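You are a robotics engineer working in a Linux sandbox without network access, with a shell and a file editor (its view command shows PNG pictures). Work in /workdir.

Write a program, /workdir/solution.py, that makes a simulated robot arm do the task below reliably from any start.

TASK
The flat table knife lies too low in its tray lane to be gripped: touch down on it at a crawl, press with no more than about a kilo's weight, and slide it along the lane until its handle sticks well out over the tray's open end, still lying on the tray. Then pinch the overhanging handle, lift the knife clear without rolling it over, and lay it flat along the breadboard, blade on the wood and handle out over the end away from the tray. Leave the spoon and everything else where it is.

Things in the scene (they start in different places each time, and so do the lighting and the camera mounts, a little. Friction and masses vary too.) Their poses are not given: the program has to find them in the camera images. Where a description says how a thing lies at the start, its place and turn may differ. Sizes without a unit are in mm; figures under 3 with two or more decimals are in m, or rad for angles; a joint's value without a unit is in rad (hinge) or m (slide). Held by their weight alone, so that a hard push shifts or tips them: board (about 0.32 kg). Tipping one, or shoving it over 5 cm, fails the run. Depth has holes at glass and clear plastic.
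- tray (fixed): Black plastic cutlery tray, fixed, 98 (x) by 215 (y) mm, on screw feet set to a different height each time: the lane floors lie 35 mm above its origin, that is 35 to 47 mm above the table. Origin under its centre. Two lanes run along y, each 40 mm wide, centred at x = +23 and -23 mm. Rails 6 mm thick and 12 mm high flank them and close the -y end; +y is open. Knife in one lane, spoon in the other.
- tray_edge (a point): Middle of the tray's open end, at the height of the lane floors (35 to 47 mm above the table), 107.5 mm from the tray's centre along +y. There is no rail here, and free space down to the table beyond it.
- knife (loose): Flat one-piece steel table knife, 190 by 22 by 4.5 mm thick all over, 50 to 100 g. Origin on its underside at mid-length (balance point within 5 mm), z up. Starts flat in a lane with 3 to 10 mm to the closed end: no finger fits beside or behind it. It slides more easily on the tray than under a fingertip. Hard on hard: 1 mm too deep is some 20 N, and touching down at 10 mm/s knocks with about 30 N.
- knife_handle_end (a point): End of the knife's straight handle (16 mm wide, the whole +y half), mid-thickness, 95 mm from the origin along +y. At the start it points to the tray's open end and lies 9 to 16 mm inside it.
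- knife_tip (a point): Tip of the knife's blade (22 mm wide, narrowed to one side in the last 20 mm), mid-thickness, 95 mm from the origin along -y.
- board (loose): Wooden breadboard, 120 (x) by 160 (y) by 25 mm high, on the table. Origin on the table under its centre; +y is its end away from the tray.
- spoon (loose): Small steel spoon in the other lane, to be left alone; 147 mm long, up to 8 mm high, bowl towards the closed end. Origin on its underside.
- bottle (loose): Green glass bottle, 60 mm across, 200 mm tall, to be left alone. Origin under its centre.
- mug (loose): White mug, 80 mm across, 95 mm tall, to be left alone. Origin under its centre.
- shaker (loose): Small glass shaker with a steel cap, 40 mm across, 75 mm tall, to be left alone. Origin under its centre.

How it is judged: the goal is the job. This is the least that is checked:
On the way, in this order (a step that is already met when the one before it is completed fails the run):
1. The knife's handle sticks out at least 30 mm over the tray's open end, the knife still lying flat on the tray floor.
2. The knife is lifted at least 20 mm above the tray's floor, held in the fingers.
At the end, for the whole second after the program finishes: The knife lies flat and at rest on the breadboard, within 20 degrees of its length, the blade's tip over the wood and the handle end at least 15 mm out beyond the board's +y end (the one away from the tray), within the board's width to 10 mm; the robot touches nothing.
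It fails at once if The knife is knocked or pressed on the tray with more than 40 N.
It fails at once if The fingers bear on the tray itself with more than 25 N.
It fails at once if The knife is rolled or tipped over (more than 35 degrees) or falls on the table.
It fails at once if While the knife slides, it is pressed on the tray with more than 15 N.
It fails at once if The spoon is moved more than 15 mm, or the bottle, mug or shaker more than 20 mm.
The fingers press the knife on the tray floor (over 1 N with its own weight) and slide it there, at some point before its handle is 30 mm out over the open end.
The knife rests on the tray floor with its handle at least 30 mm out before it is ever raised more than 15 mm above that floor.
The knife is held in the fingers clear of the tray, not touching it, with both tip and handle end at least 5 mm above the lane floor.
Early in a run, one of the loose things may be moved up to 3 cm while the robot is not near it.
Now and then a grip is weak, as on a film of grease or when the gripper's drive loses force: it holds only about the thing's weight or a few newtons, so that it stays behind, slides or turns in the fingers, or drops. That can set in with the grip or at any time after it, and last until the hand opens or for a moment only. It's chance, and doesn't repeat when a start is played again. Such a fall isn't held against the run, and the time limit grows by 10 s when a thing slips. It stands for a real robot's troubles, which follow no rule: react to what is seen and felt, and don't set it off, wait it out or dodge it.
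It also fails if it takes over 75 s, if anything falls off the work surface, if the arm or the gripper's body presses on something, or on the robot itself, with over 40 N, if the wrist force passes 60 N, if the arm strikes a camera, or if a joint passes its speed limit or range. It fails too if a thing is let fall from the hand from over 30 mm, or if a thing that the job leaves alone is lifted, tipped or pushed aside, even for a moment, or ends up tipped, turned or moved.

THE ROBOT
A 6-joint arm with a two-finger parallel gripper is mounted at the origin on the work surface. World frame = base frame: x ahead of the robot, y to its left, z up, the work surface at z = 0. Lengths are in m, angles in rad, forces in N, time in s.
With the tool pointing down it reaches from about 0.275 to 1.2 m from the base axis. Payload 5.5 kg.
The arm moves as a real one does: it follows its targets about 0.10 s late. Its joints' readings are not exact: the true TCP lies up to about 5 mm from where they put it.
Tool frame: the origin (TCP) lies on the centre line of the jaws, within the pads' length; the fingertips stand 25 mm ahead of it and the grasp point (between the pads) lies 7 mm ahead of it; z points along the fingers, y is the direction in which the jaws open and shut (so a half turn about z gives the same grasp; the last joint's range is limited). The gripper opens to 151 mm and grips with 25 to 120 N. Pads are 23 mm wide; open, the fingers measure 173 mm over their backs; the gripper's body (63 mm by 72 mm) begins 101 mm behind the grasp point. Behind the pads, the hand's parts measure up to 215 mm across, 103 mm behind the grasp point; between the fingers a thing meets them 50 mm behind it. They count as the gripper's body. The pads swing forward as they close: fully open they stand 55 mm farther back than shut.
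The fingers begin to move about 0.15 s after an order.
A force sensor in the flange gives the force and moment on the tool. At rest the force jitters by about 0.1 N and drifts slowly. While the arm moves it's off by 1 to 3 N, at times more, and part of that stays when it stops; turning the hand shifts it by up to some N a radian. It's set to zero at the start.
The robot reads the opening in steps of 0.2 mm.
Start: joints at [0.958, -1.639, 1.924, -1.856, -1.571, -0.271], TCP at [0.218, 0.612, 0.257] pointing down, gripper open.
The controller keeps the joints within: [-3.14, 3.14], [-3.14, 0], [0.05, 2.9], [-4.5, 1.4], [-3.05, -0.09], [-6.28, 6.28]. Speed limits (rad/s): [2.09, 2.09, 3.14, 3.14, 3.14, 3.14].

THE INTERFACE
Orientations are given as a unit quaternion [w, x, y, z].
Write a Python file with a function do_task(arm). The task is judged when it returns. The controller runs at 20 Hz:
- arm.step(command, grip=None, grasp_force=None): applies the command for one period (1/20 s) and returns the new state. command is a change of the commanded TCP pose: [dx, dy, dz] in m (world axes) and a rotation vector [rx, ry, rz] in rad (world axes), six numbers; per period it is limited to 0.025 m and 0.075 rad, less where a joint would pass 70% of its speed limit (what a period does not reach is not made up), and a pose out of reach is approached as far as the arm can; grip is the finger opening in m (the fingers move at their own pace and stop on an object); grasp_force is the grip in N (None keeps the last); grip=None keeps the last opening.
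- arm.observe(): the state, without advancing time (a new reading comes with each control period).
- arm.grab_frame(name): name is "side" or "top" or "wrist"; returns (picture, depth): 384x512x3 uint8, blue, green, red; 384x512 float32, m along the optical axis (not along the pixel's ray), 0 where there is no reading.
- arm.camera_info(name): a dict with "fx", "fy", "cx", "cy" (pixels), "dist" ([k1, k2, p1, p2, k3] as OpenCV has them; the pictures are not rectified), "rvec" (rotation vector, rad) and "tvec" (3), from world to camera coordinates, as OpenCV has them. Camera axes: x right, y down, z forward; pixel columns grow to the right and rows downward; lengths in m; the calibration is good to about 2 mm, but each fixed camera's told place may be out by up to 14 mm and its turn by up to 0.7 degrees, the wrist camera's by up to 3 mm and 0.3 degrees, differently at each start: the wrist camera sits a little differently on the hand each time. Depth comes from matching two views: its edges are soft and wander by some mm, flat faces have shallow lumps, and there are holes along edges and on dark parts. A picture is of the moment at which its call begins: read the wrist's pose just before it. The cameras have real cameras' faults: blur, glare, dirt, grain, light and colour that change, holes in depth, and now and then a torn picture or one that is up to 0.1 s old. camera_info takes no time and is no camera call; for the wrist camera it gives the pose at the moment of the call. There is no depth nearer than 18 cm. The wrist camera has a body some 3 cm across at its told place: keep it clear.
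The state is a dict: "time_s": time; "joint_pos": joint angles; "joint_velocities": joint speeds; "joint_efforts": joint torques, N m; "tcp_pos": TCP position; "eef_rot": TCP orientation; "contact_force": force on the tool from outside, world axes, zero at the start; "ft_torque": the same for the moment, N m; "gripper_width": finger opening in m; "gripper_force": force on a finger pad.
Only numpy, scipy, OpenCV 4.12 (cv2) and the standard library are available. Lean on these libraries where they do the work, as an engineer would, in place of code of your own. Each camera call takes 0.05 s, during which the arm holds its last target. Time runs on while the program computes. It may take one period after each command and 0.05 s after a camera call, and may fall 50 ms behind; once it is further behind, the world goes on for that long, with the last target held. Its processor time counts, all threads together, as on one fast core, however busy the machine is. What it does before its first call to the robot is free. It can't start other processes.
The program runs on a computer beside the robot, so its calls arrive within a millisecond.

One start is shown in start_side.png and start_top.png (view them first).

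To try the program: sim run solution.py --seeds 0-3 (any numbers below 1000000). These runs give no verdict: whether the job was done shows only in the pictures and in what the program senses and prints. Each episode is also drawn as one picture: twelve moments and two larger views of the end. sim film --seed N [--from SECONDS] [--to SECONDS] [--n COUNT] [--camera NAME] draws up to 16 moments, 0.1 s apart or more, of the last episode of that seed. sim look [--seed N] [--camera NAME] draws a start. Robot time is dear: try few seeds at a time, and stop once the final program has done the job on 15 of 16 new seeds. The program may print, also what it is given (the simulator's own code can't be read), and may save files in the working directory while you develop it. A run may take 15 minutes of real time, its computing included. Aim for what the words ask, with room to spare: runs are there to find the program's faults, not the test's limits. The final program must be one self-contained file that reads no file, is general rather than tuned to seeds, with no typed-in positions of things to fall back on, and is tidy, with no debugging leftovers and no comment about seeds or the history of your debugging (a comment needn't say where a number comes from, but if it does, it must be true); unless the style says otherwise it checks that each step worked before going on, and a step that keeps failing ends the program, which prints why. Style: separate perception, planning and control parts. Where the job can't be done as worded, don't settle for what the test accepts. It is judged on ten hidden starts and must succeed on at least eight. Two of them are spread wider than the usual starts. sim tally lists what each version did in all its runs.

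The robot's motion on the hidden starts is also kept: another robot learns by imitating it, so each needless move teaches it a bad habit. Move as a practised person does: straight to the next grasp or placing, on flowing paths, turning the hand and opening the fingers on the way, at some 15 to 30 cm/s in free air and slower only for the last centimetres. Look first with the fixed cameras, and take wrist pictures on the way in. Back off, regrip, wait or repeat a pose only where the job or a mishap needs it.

View /workdir/start_side.png

View /workdir/start_top.png

```bash
cd /workdir; ls -la; sim --help; sim run --help; sim look --help; sim film --help; nproc; python3 -c "import cv2,scipy,numpy;print(cv2.__version__,scipy.__version__,numpy.__version__)"; python3 -c "import matplotlib"
```

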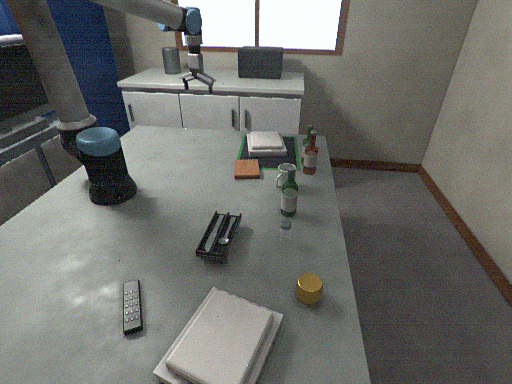

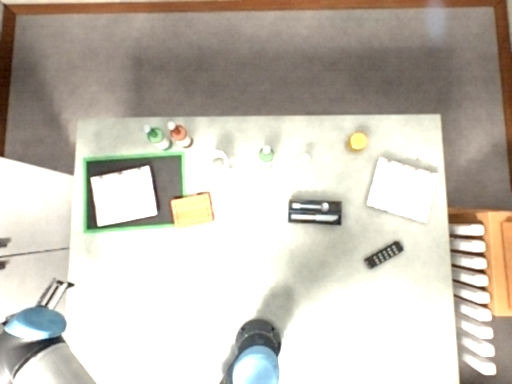

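```text
total 580
drwxr-xr-x  3 agent agent   4096 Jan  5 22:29 .
drwxr-xr-x 23 root  root    4096 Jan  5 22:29 ..
drwxr-xr-x  2 agent agent   4096 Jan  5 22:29 pics
-rw-r--r--  1 agent agent 407092 Jan  1  1970 start_side.png
-rw-r--r--  1 agent agent 169979 Jan  1  1970 start_top.png
usage: sim [-h] {run,look,film,tally} ...

positional arguments:
  {run,look,film,tally}

options:
  -h, --help            show this help message and exit
usage: sim run [-h] [--seeds SEEDS] [--film] program

positional arguments:
  program

options:
  -h, --help     show this help message and exit
  --seeds SEEDS
  --film
usage: sim look [-h] [--seed SEED] [--camera CAMERA]

options:
  -h, --help       show this help message and exit
  --seed SEED
  --camera CAMERA
usage: sim film [-h] [--seed SEED] [--from START] [--to STOP] [--n N]
                [--camera CAMERA]

options:
  -h, --help       show this help message and exit
  --seed SEED
  --from START
  --to STOP
  --n N
  --camera CAMERA
4
4.12.0 1.16.1 2.3.5
Traceback (most recent call last):
  File "<string>", line 1, in <module>
    import matplotlib
ModuleNotFoundError: No module named 'matplotlib'
```

```bash
cd /workdir; mkdir -p data; cat > probe.py <<'E'
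import numpy as np, pickle, time
def do_task(arm):
    s=arm.observe(); print(s)
    d={'s':s}
    for n in ['top','side','wrist']:
        i=arm.camera_info(n); im,de=arm.grab_frame(n); d[n]=(i,im,de); print(n,i)
    pickle.dump(d,open('/workdir/data/start_%d.pkl'%(int(abs(d['top'][0]['tvec'][0])*1e7)),'wb'))
E
sim run probe.py --seeds 0-3; ls data pics; sim look --seed 5; sim look --seed 5 --camera wrist; sim tally
```

```text
seed 0: ran (1.45 s)
  peaks (forces smoothed over 0.04 s; joint_speed as a share of its limit): {'wrist_N': 0.03, 'joint_speed': 0.0}
  printed:
    {'time_s': 0.0, 'joint_pos': array([ 0.95799621, -1.63870191,  1.92420717, -1.85629863, -1.57079873,
           -0.27100983]), 'joint_velocities': array([ 0.00106582, -0.00052601, -0.00192099, -0.0009564 , -0.00172536,
           -0.00016947]), 'joint_efforts': array([ 6.66794118e-03, -4.04055416e+01, -4.72512154e+01, -4.55027590e+00,
            9.62830747e-03,  3.27247584e-03]), 'tcp_pos': array([0.21787903, 0.6124084 , 0.25700711]), 'eef_rot': array([ 1.62840876e-06,  8.17060084e-01,  5.76552529e-01, -9.90119402e-07]), 'contact_force': array([0., 0., 0.]), 'ft_torque': array([-2.99880770e-05, -4.21941824e-04,  2.55236997e-04]), 'gripper_force': 0.0, 'gripper_width': 0.150878}
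    top {'fx': 279.75466666666665, 'fy': 279.584, 'cx': 256.57733333333334, 'cy': 195.42533333333333, 'dist': array([0., 0., 0., 0., 0.]), 'rvec': array([ 2.14383864, -2.17175551,  0.13728559]), 'tvec': array([-9.70289111e-04,  6.25283580e-01,  1.12603908e+00])}
    side {'fx': 293.08000000000004, 'fy': 293.168, 'cx': 257.48400000000004, 'cy': 186.324, 'dist': array([-0.0326 ,  0.03686, -0.00016, -0.00024, -0.01284]), 'rvec': array([ 2.12595547,  0.14511136, -0.07572747]), 'tvec': array([-0.61081101,  0.00167227,  1.24394151])}
    wrist {'fx': 266.9866666666667, 'fy': 270.7733333333333, 'cx': 255.5, 'cy': 191.5, 'dist': array([-0.0428, -0.001 ,  0.    ,  0.    ,  0.    ]), 'rvec': array([-2.75451134,  0.47488664,  0.08536786]), 'tvec': array([0.00975368, 0.54187948, 0.6823311 ])}
seed 1: ran (1.45 s)
  peaks (forces smoothed over 0.04 s; joint_speed as a share of its limit): {'wrist_N': 0.03, 'joint_speed': 0.0}
  printed:
    {'time_s': 0.0, 'joint_pos': array([ 0.95800079, -1.6386977 ,  1.92420078, -1.8563032 , -1.57079743,
           -0.2709977 ]), 'joint_velocities': array([-0.00025526,  0.00040526, -0.00163922, -0.00024083,  0.00195079,
            0.00149743]), 'joint_efforts': array([ 8.38673605e-03, -4.04159352e+01, -4.72472925e+01, -4.54909882e+00,
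            1.83869036e-02,  7.48305319e-03]), 'tcp_pos': array([0.21787896, 0.61241414, 0.2570093 ]), 'eef_rot': array([-1.19897476e-07,  8.17062259e-01,  5.76549447e-01,  1.97396715e-06]), 'contact_force': array([0., 0., 0.]), 'ft_torque': array([0.00489055, 0.00326018, 0.00184281]), 'gripper_force': 0.0, 'gripper_width': 0.150878}
    top {'fx': 279.75466666666665, 'fy': 279.584, 'cx': 256.57733333333334, 'cy': 195.42533333333333, 'dist': array([0., 0., 0., 0., 0.]), 'rvec': array([ 2.12626526, -2.16993926,  0.1370181 ]), 'tvec': array([0.02740451, 0.61068485, 1.13802798])}
    side {'fx': 293.08000000000004, 'fy': 293.168, 'cx': 257.48400000000004, 'cy': 186.324, 'dist': array([-0.0326 ,  0.03686, -0.00016, -0.00024, -0.01284]), 'rvec': array([ 2.14711671,  0.10495416, -0.09391097]), 'tvec': array([-0.61491561,  0.02213463,  1.23951603])}
    wrist {'fx': 266.9866666666667, 'fy': 270.7733333333333, 'cx': 255.5, 'cy': 191.5, 'dist': array([-0.0428, -0.001 ,  0.    ,  0.    ,  0.    ]), 'rvec': array([-2.75451134,  0.47488664,  0.08536786]), 'tvec': array([0.00975496, 0.54187826, 0.68233645])}
seed 2: ran (1.45 s)
  peaks (forces smoothed over 0.04 s; joint_speed as a share of its limit): {'wrist_N': 0.03, 'joint_speed': 0.0}
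  printed:
    {'time_s': 0.0, 'joint_pos': array([ 0.95800697, -1.63869755,  1.92420373, -1.85629906, -1.57080242,
           -0.27099402]), 'joint_velocities': array([-0.00049349, -0.00078749,  0.00120698,  0.00052796,  0.00102512,
           -0.00157419]), 'joint_efforts': array([ 6.69641481e-03, -4.04229218e+01, -4.72515252e+01, -4.55043391e+00,
            1.03475057e-02, -5.60736401e-03]), 'tcp_pos': array([0.21787491, 0.61241186, 0.25700673]), 'eef_rot': array([ 3.44986062e-06,  8.17061540e-01,  5.76550466e-01, -5.96797108e-07]), 'contact_force': array([0., 0., 0.]), 'ft_torque': array([-7.50754247e-05,  7.10489439e-04,  5.35775434e-04]), 'gripper_force': 0.0, 'gripper_width': 0.150878}
    top {'fx': 279.75466666666665, 'fy': 279.584, 'cx': 256.57733333333334, 'cy': 195.42533333333333, 'dist': array([0., 0., 0., 0., 0.]), 'rvec': array([ 2.17932013, -2.14718667,  0.17020883]), 'tvec': array([-0.01537478,  0.62969836,  1.1507093 ])}
    side {'fx': 293.08000000000004, 'fy': 293.168, 'cx': 257.48400000000004, 'cy': 186.324, 'dist': array([-0.0326 ,  0.03686, -0.00016, -0.00024, -0.01284]), 'rvec': array([ 2.16746671,  0.14652879, -0.05333868]), 'tvec': array([-0.63063456, -0.01040288,  1.23701542])}
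    wrist {'fx': 266.9866666666667, 'fy': 270.7733333333333, 'cx': 255.5, 'cy': 191.5, 'dist': array([-0.0428, -0.001 ,  0.    ,  0.    ,  0.    ]), 'rvec': array([-2.75451134,  0.47488664,  0.08536786]), 'tvec': array([0.00975524, 0.54186941, 0.68234128])}
seed 3: ran (1.45 s)
  peaks (forces smoothed over 0.04 s; joint_speed as a share of its limit): {'wrist_N': 0.03, 'joint_speed': 0.0}
  printed:
    {'time_s': 0.0, 'joint_pos': array([ 0.95800252, -1.63869837,  1.92419915, -1.85629958, -1.57079126,
           -0.27100011]), 'joint_velocities': array([-0.00080811,  0.00102301,  0.0002012 ,  0.00090824, -0.00050984,
           -0.00112556]), 'joint_efforts': array([ 6.25660513e-05, -4.04346601e+01, -4.72533108e+01, -4.54154165e+00,
            1.40877287e-02, -1.03459652e-03]), 'tcp_pos': array([0.2178757 , 0.61241541, 0.25701037]), 'eef_rot': array([-2.80471948e-06,  8.17061065e-01,  5.76551139e-01,  3.14160713e-07]), 'contact_force': array([0., 0., 0.]), 'ft_torque': array([-0.00385006,  0.00060302,  0.00293499]), 'gripper_force': 0.0, 'gripper_width': 0.150878}
    top {'fx': 279.75466666666665, 'fy': 279.584, 'cx': 256.57733333333334, 'cy': 195.42533333333333, 'dist': array([0., 0., 0., 0., 0.]), 'rvec': array([ 2.19339179, -2.14253964,  0.10321772]), 'tvec': array([-0.00255201,  0.60251483,  1.16922163])}
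    side {'fx': 293.08000000000004, 'fy': 293.168, 'cx': 257.48400000000004, 'cy': 186.324, 'dist': array([-0.0326 ,  0.03686, -0.00016, -0.00024, -0.01284]), 'rvec': array([ 2.14410508,  0.14152444, -0.06373836]), 'tvec': array([-6.06429760e-01,  8.82989879e-04,  1.21189800e+00])}
    wrist {'fx': 266.9866666666667, 'fy': 270.7733333333333, 'cx': 255.5, 'cy': 191.5, 'dist': array([-0.0428, -0.001 ,  0.    ,  0.    ,  0.    ]), 'rvec': array([-2.75451134,  0.47488664,  0.08536786]), 'tvec': array([0.00975406, 0.54187652, 0.68233374])}
4 run
data:
start_153747.pkl
start_25520.pkl
start_274045.pkl
start_9702.pkl

pics:
picture: /workdir/pics/look_1.png
picture: /workdir/pics/look_2.png
version 1, probe.py: 4 runs, on seeds 0-3; peak wrist force 0 N, highest fall 0 mm, largest shift of a thing to be left alone 0 mm
The program as it stands hasn't run.
```

```bash
cd /workdir; cat > v.py <<'E'
import pickle,glob,cv2,numpy as np
for cam in ['top','side','wrist']:
    rows=[]
    for f in ['9702','274045','153747','25520']:
        d=pickle.load(open('data/start_%s.pkl'%f,'rb'))
        i,im,de=d[cam]
        K=np.array([[i['fx'],0,i['cx']],[0,i['fy'],i['cy']],[0,0,1]])
        u,v=np.meshgrid(np.arange(512.),np.arange(384.))
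        r=cv2.undistortPoints(np.stack([u,v],-1).reshape(-1,1,2),K,i['dist']).reshape(384,512,2)
        P=np.dstack([r,np.ones((384,512))])*de[...,None]
        R=cv2.Rodrigues(i['rvec'])[0]
        W=(P-i['tvec'])@R
        print(cam,-R.T@i['tvec'],R[2])
        h=cv2.applyColorMap(np.clip((W[...,2]+.02)/.1*255,0,255).astype(np.uint8),cv2.COLORMAP_TURBO);h[de==0]=0
        rows.append(np.vstack([im,h]))
    cv2.imwrite('pics/%s.png'%cam,np.hstack(rows))
from scipy.spatial.transform import Rotation as Ro
s=d['s'];Rt=Ro.from_quat(s['eef_rot'],scalar_first=True).as_matrix()
print(Rt, Rt.T@(-R.T@i['tvec']-s['tcp_pos']), Rt.T@R.T)
E
python3 v.py
```

View /workdir/pics/top.png

View /workdir/pics/side.png

View /workdir/pics/wrist.png

View /workdir/pics/look_1.png

```text
top [ 0.47999818 -0.00567801  1.19520459] [ 0.12463495 -0.00290222 -0.99219842]
top [0.45259794 0.00791441 1.20991203] [ 0.13441326  0.0059946  -0.99090723]
top [0.47104048 0.02104387 1.22415943] [ 0.13313515 -0.02268741 -0.99083819]
top [0.48313932 0.00474366 1.2233821 ] [ 0.09945067  0.00569988 -0.99502617]
side [ 0.74433324 -0.96250688  0.66334902] [-0.11187157  0.84028179 -0.5304821 ]
side [ 0.74412312 -0.94900957  0.67872877] [-0.10822654  0.83086059 -0.54585502]
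side [ 0.74260977 -0.94014995  0.70190036] [-0.09391678  0.81933335 -0.56557271]
side [ 0.72370106 -0.93098358  0.66781806] [-0.10085851  0.83184964 -0.54575978]
wrist [0.2401767  0.70338414 0.45482979] [-0.11581991 -0.32319358 -0.93921864]
wrist [0.24017572 0.70338522 0.45483523] [-0.11581991 -0.32319358 -0.93921864]
wrist [0.24017324 0.70337904 0.45484281] [-0.11581991 -0.32319358 -0.93921864]
wrist [0.24017572 0.7033825  0.45483329] [-0.11581991 -0.32319358 -0.93921864]
[[ 3.35177568e-01  9.42154975e-01 -2.72075145e-06]
 [ 9.42154975e-01 -3.35177568e-01  4.94551361e-06]
 [ 3.74750540e-06 -4.22099474e-06 -1.00000000e+00]] [ 0.0931803  -0.00948089 -0.19782253] [[ 1.82492236e-04 -9.39217674e-01 -3.43322193e-01]
 [ 9.99999572e-01  4.82752642e-04 -7.89106155e-04]
 [ 9.06882142e-04 -3.43321902e-01  9.39217360e-01]]
```

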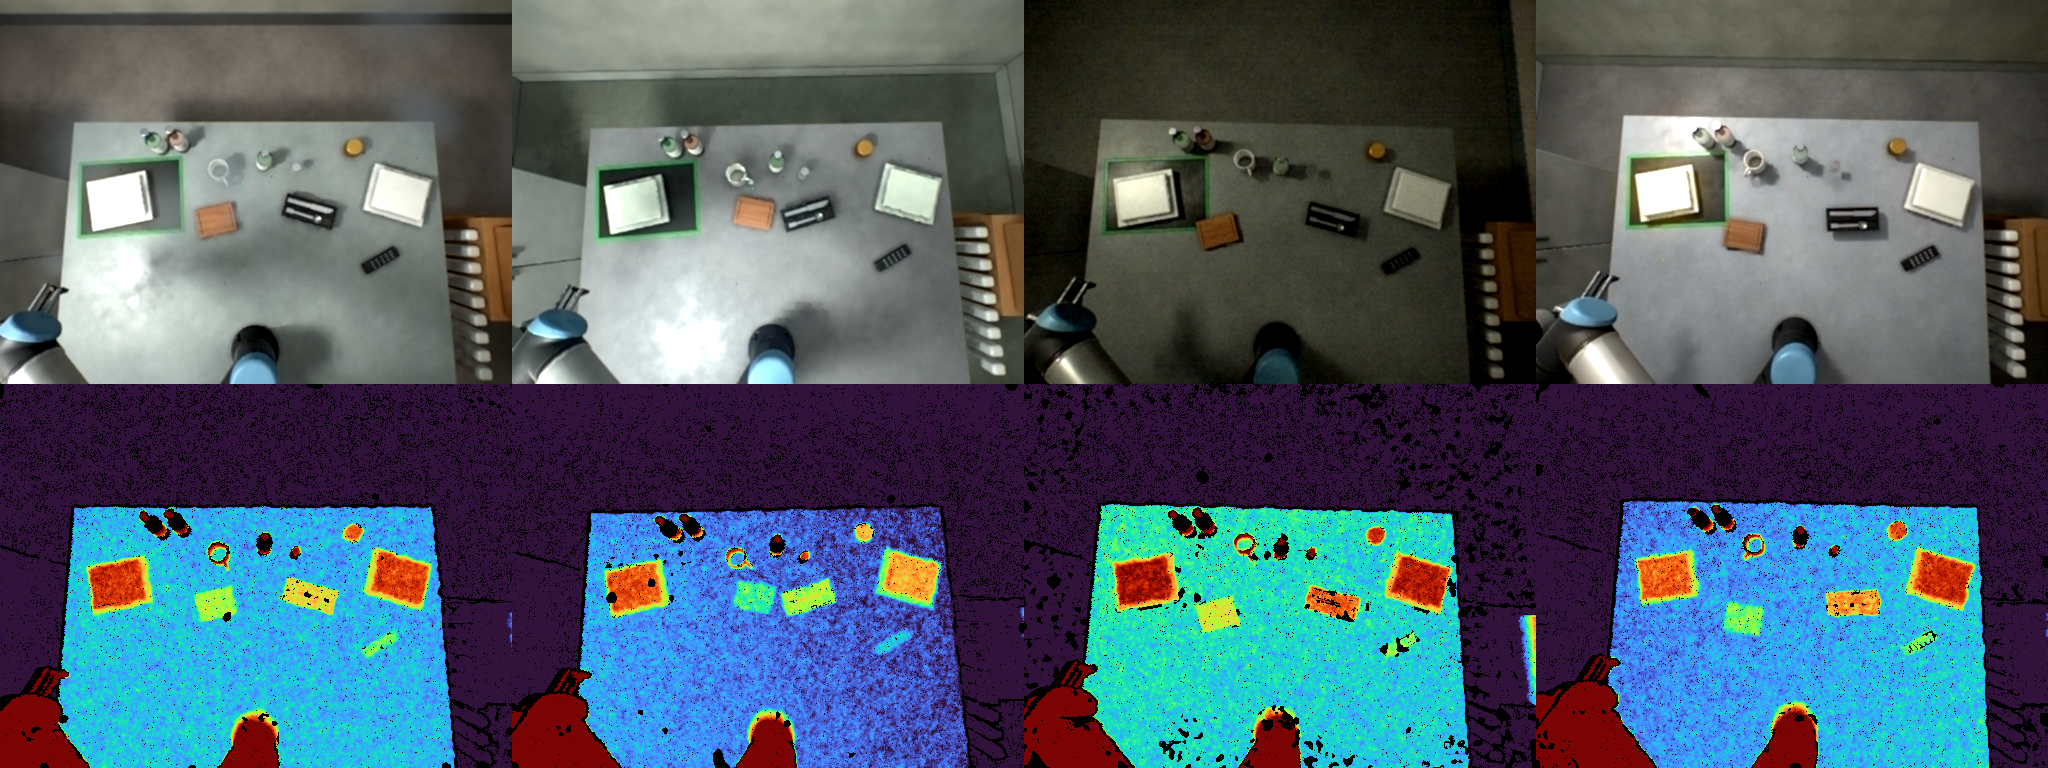

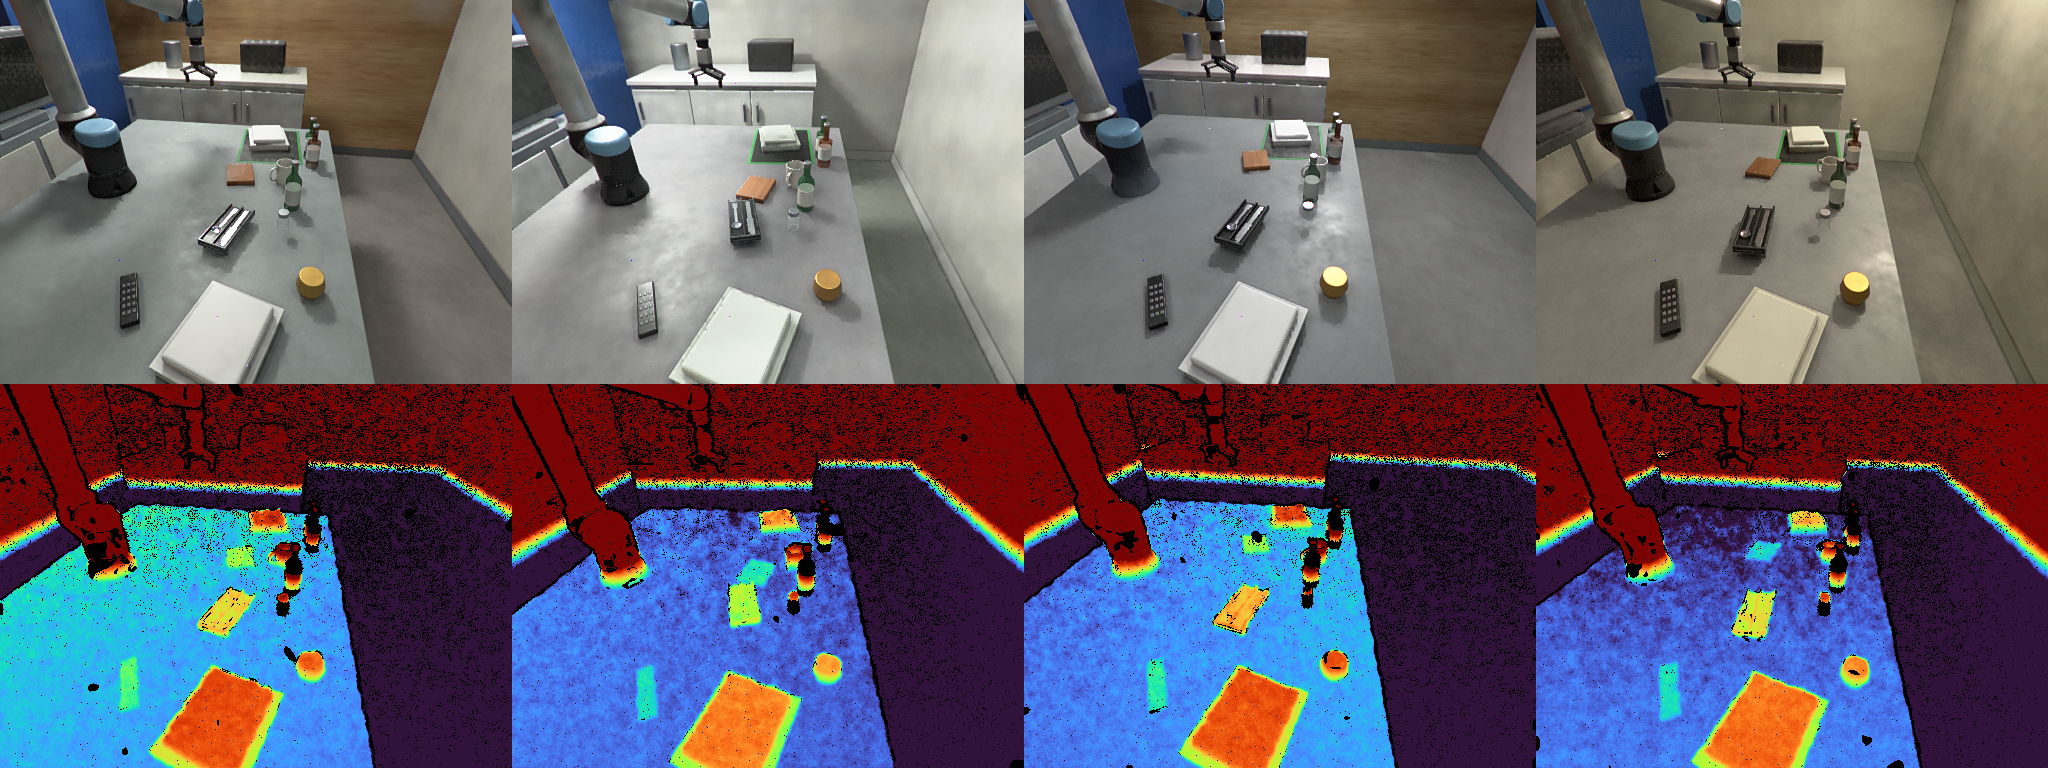

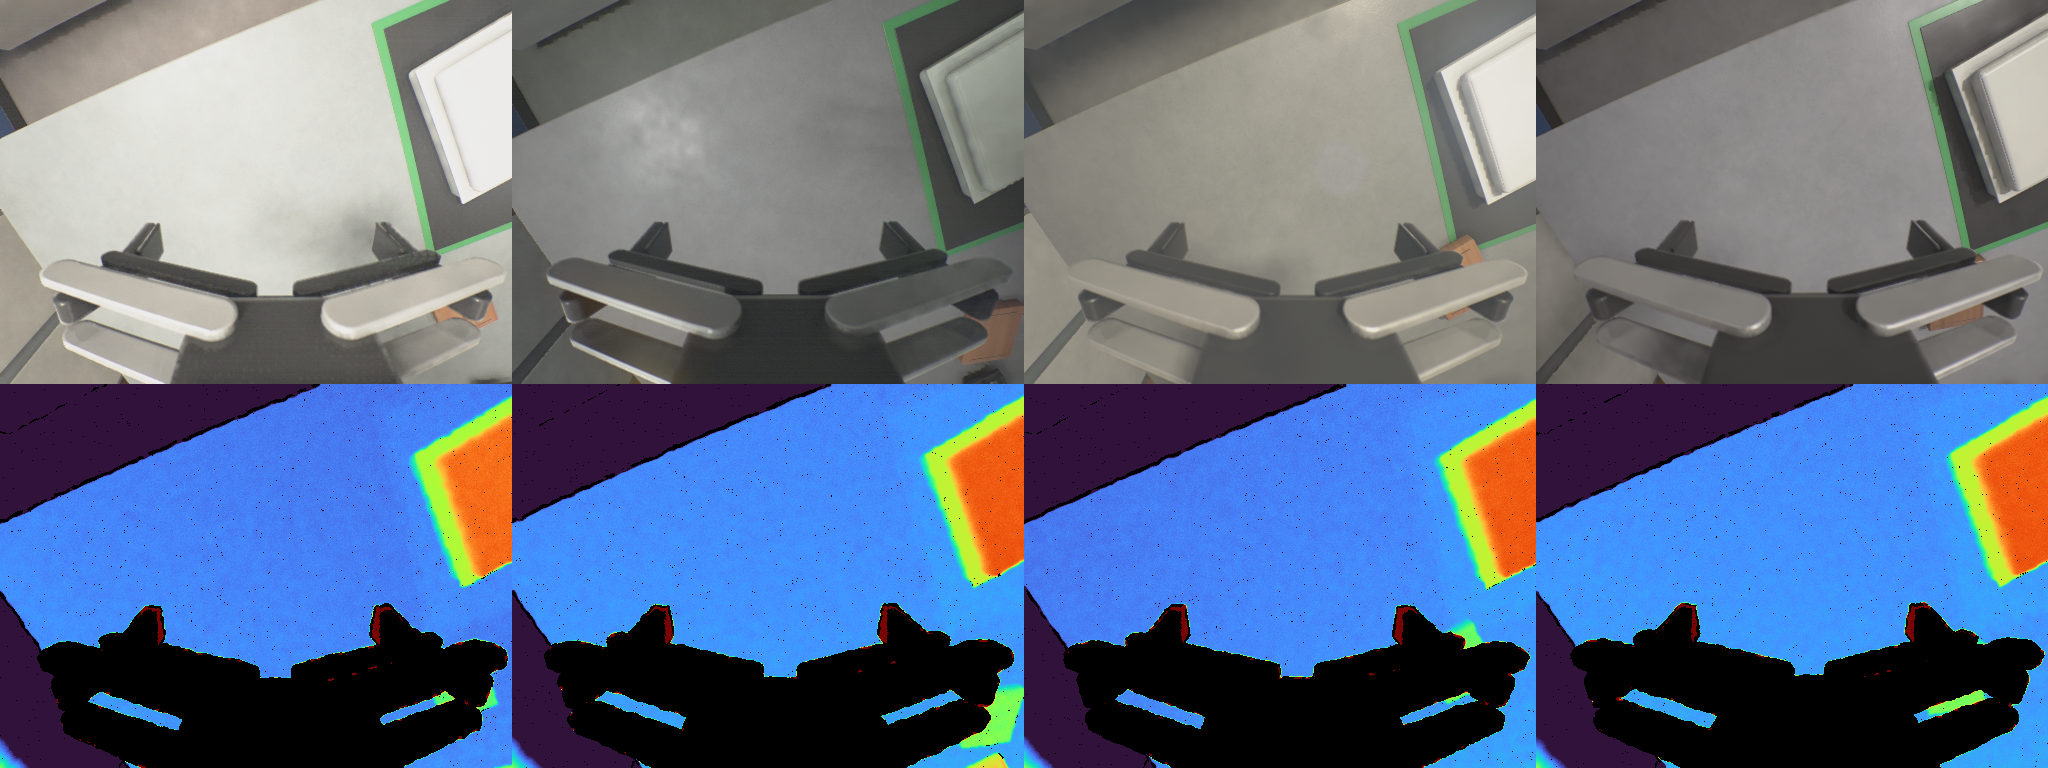

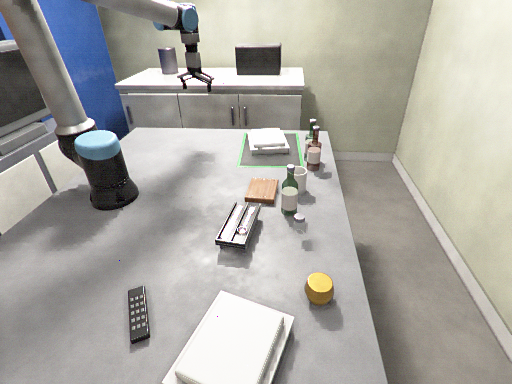

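```bash
cd /workdir; cat > base.py <<'E'
import numpy as np, cv2
from scipy.spatial.transform import Rotation
cv2.setNumThreads(1)
_rays={}
class Frame:
    def __init__(s,name,info,im,de,state=None):
        s.K=np.array([[info['fx'],0,info['cx']],[0,info['fy'],info['cy']],[0,0,1]]); s.dist=info['dist']
        s.R=cv2.Rodrigues(info['rvec'])[0]; s.t=info['tvec']; s.c=-s.R.T@s.t; s.im=im; s.de=de; s.state=state
        if name not in _rays:
            u,v=np.meshgrid(np.arange(512.),np.arange(384.))
            r=cv2.undistortPoints(np.stack([u,v],-1).reshape(-1,1,2),s.K,s.dist).reshape(384,512,2)
            _rays[name]=np.dstack([r,np.ones((384,512))]).astype(np.float32)
        s.P=(_rays[name]*de[...,None])@s.R.astype(np.float32)+s.c.astype(np.float32)
    def proj(s,P):
        return cv2.projectPoints(np.asarray(P,float).reshape(-1,3),cv2.Rodrigues(s.R)[0],s.t,s.K,s.dist)[0].reshape(np.shape(P)[:-1]+(2,))
def level(P):
    Q=P[::7]; A=np.c_[Q[:,:2],np.ones(len(Q))]; c=np.array([0,0,np.median(Q[abs(Q[:,2])<.04,2])])
    for tol in (.02,.012,.008,.006):
        m=abs(Q[:,2]-A@c)<tol; c=np.linalg.lstsq(A[m],Q[m,2],rcond=None)[0]
    return c
def coarse(f):
    P=f.P[f.de>0]; P=P[(P[:,0]>.15)&(P[:,0]<1.15)&(abs(P[:,1])<.75)&(P[:,2]>-.05)]
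    c=level(P); h=P[:,2]-P[:,:2]@c[:2]-c[2]
    cell=.005; ij=((P[:,:2]-[.15,-.75])/cell).astype(int); k=ij[:,1]*200+ij[:,0]
    def ras(w): return np.bincount(k,w,60000)[:60000].reshape(300,200).astype(np.float32)
    n=np.maximum(ras(None),1); out=[]
    for (w,l,lo,hi) in ((.098,.215,.031,.066),(.12,.16,.016,.033)):
        ins=ras(((h>lo)&(h<hi))*2.-1)/n; low=ras((h<lo)*2.-1)/n; best=(-9,)
        g=(np.arange(61)-30)*cell; X,Y=np.meshgrid(g,g)
        for a in np.radians(np.arange(-90,90,4)):
            x=X*np.cos(a)+Y*np.sin(a); y=-X*np.sin(a)+Y*np.cos(a); d=np.maximum(abs(x)-w/2,abs(y)-l/2)
            k1=(d<0).astype(np.float32);k2=((d>0)&(d<.02)).astype(np.float32)
            sc=cv2.filter2D(ins,-1,k1/k1.sum())+cv2.filter2D(low,-1,k2/k2.sum())
            _,m,_,p=cv2.minMaxLoc(sc)
            if m>best[0]: best=(m,.15+(p[0]+.5)*cell,-.75+(p[1]+.5)*cell,a)
        out.append(best)
    return out
if __name__=='__main__':
    import pickle,time
    for f in ['9702','274045','153747','25520']:
        d=pickle.load(open('data/start_%s.pkl'%f,'rb'))
        for c in ('top','side'):
            t=time.time(); print(c,np.round(coarse(Frame(c,*d[c])),3).tolist(),time.time()-t)
E
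python3 base.py
cat base.py | sed '/^if __name__/,$d' > probe.py; cat >> probe.py <<'E'
import pickle
def do_task(arm):
    log=[]
    def grab(n):
        s=arm.observe(); i=arm.camera_info(n); im,de=arm.grab_frame(n); log.append((n,i,im,de,s)); return log[-1]
    T,B=coarse(Frame(*grab('top'))); s=arm.observe(); print(T,B,s['time_s'])
    R=Rotation.from_quat(s['eef_rot'],scalar_first=True).as_matrix()
    cur=np.r_[s['tcp_pos'],np.arctan2(R[1,0],R[0,0])]
    def mv(g,T,grip,every=0):
        nonlocal cur
        a=cur.copy();n=int(T*20)
        for k in range(1,n+1):
            u=k/n;p=a+(g-a)*(3*u*u-2*u**3);d=p-cur;cur=p
            s=arm.step([*d[:3],0,0,d[3]],grip=grip)
            tr.append(np.r_[s['time_s'],cur,s['tcp_pos'],s['contact_force'],s['gripper_width'],s['gripper_force']])
            if every and k%every==0 and u>.5: grab('wrist')
    tr=[]
    ey=np.array([-np.sin(T[3]),np.cos(T[3])]);c=np.array(T[1:3])
    mv(np.r_[c,.16,T[3]+np.pi/2],3.5,0.,10)
    mv(cur,.3,0.);grab('wrist')
    mv(np.r_[c,.11,T[3]+np.pi/2],.6,0.);mv(cur,.3,0.);grab('wrist');grab('top');grab('side')
    mv(cur,.6,0.016);grab('wrist');mv(cur,.6,0.04);grab('wrist')
    pickle.dump((log,tr,T,B),open('/workdir/data/p_%d.pkl'%(int(abs(log[0][1]['tvec'][0])*1e7)),'wb'))
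E
sim run probe.py --seeds 1-2
```

```text
top [[1.59, 0.558, -0.228, -0.314], [1.681, 0.528, 0.162, 0.244]] 0.42912888526916504
side [[1.13, 0.542, -0.233, -0.244], [0.859, 0.518, 0.157, 0.244]] 0.43599486351013184
top [[1.611, 0.532, -0.152, 0.314], [1.688, 0.542, 0.078, -0.175]] 0.41768670082092285
side [[1.258, 0.548, -0.167, 0.244], [0.869, 0.558, 0.057, -0.175]] 0.41168832778930664
top [[1.483, 0.532, -0.223, -0.244], [1.606, 0.478, 0.258, 0.314]] 0.41544270515441895
side [[1.066, 0.648, -0.518, 1.292], [0.666, 0.478, 0.258, 0.314]] 0.4187815189361572
top [[1.631, 0.507, -0.242, 0.035], [1.671, 0.432, 0.223, -0.105]] 0.4093019962310791
side [[1.177, 0.512, -0.228, 0.035], [0.785, 0.438, 0.233, -0.175]] 0.41574692726135254
seed 1: ran (8.17 s, 0.42 s of it while the program computed)
  peaks (forces smoothed over 0.04 s; joint_speed as a share of its limit): {'wrist_N': 4.25, 'joint_speed': 0.41}
  printed:
    (1.6105022430419922, 0.5325, -0.15249999999999997, np.float64(0.3141592653589793)) (1.6879527568817139, 0.5425, 0.07750000000000001, np.float64(-0.17453292519943295)) 0.4667
seed 2: ran (8.16 s, 0.41 s of it while the program computed)
  peaks (forces smoothed over 0.04 s; joint_speed as a share of its limit): {'wrist_N': 4.58, 'joint_speed': 0.45}
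  printed:
    (1.483419418334961, 0.5325, -0.22250000000000003, np.float64(-0.24434609527920614)) (1.6062445640563965, 0.47750000000000004, 0.25750000000000006, np.float64(0.3141592653589793)) 0.4583
seed 1 drawn, picture: /workdir/pics/film_6_1.png
seed 2 drawn, picture: /workdir/pics/film_6_2.png
2 run
```

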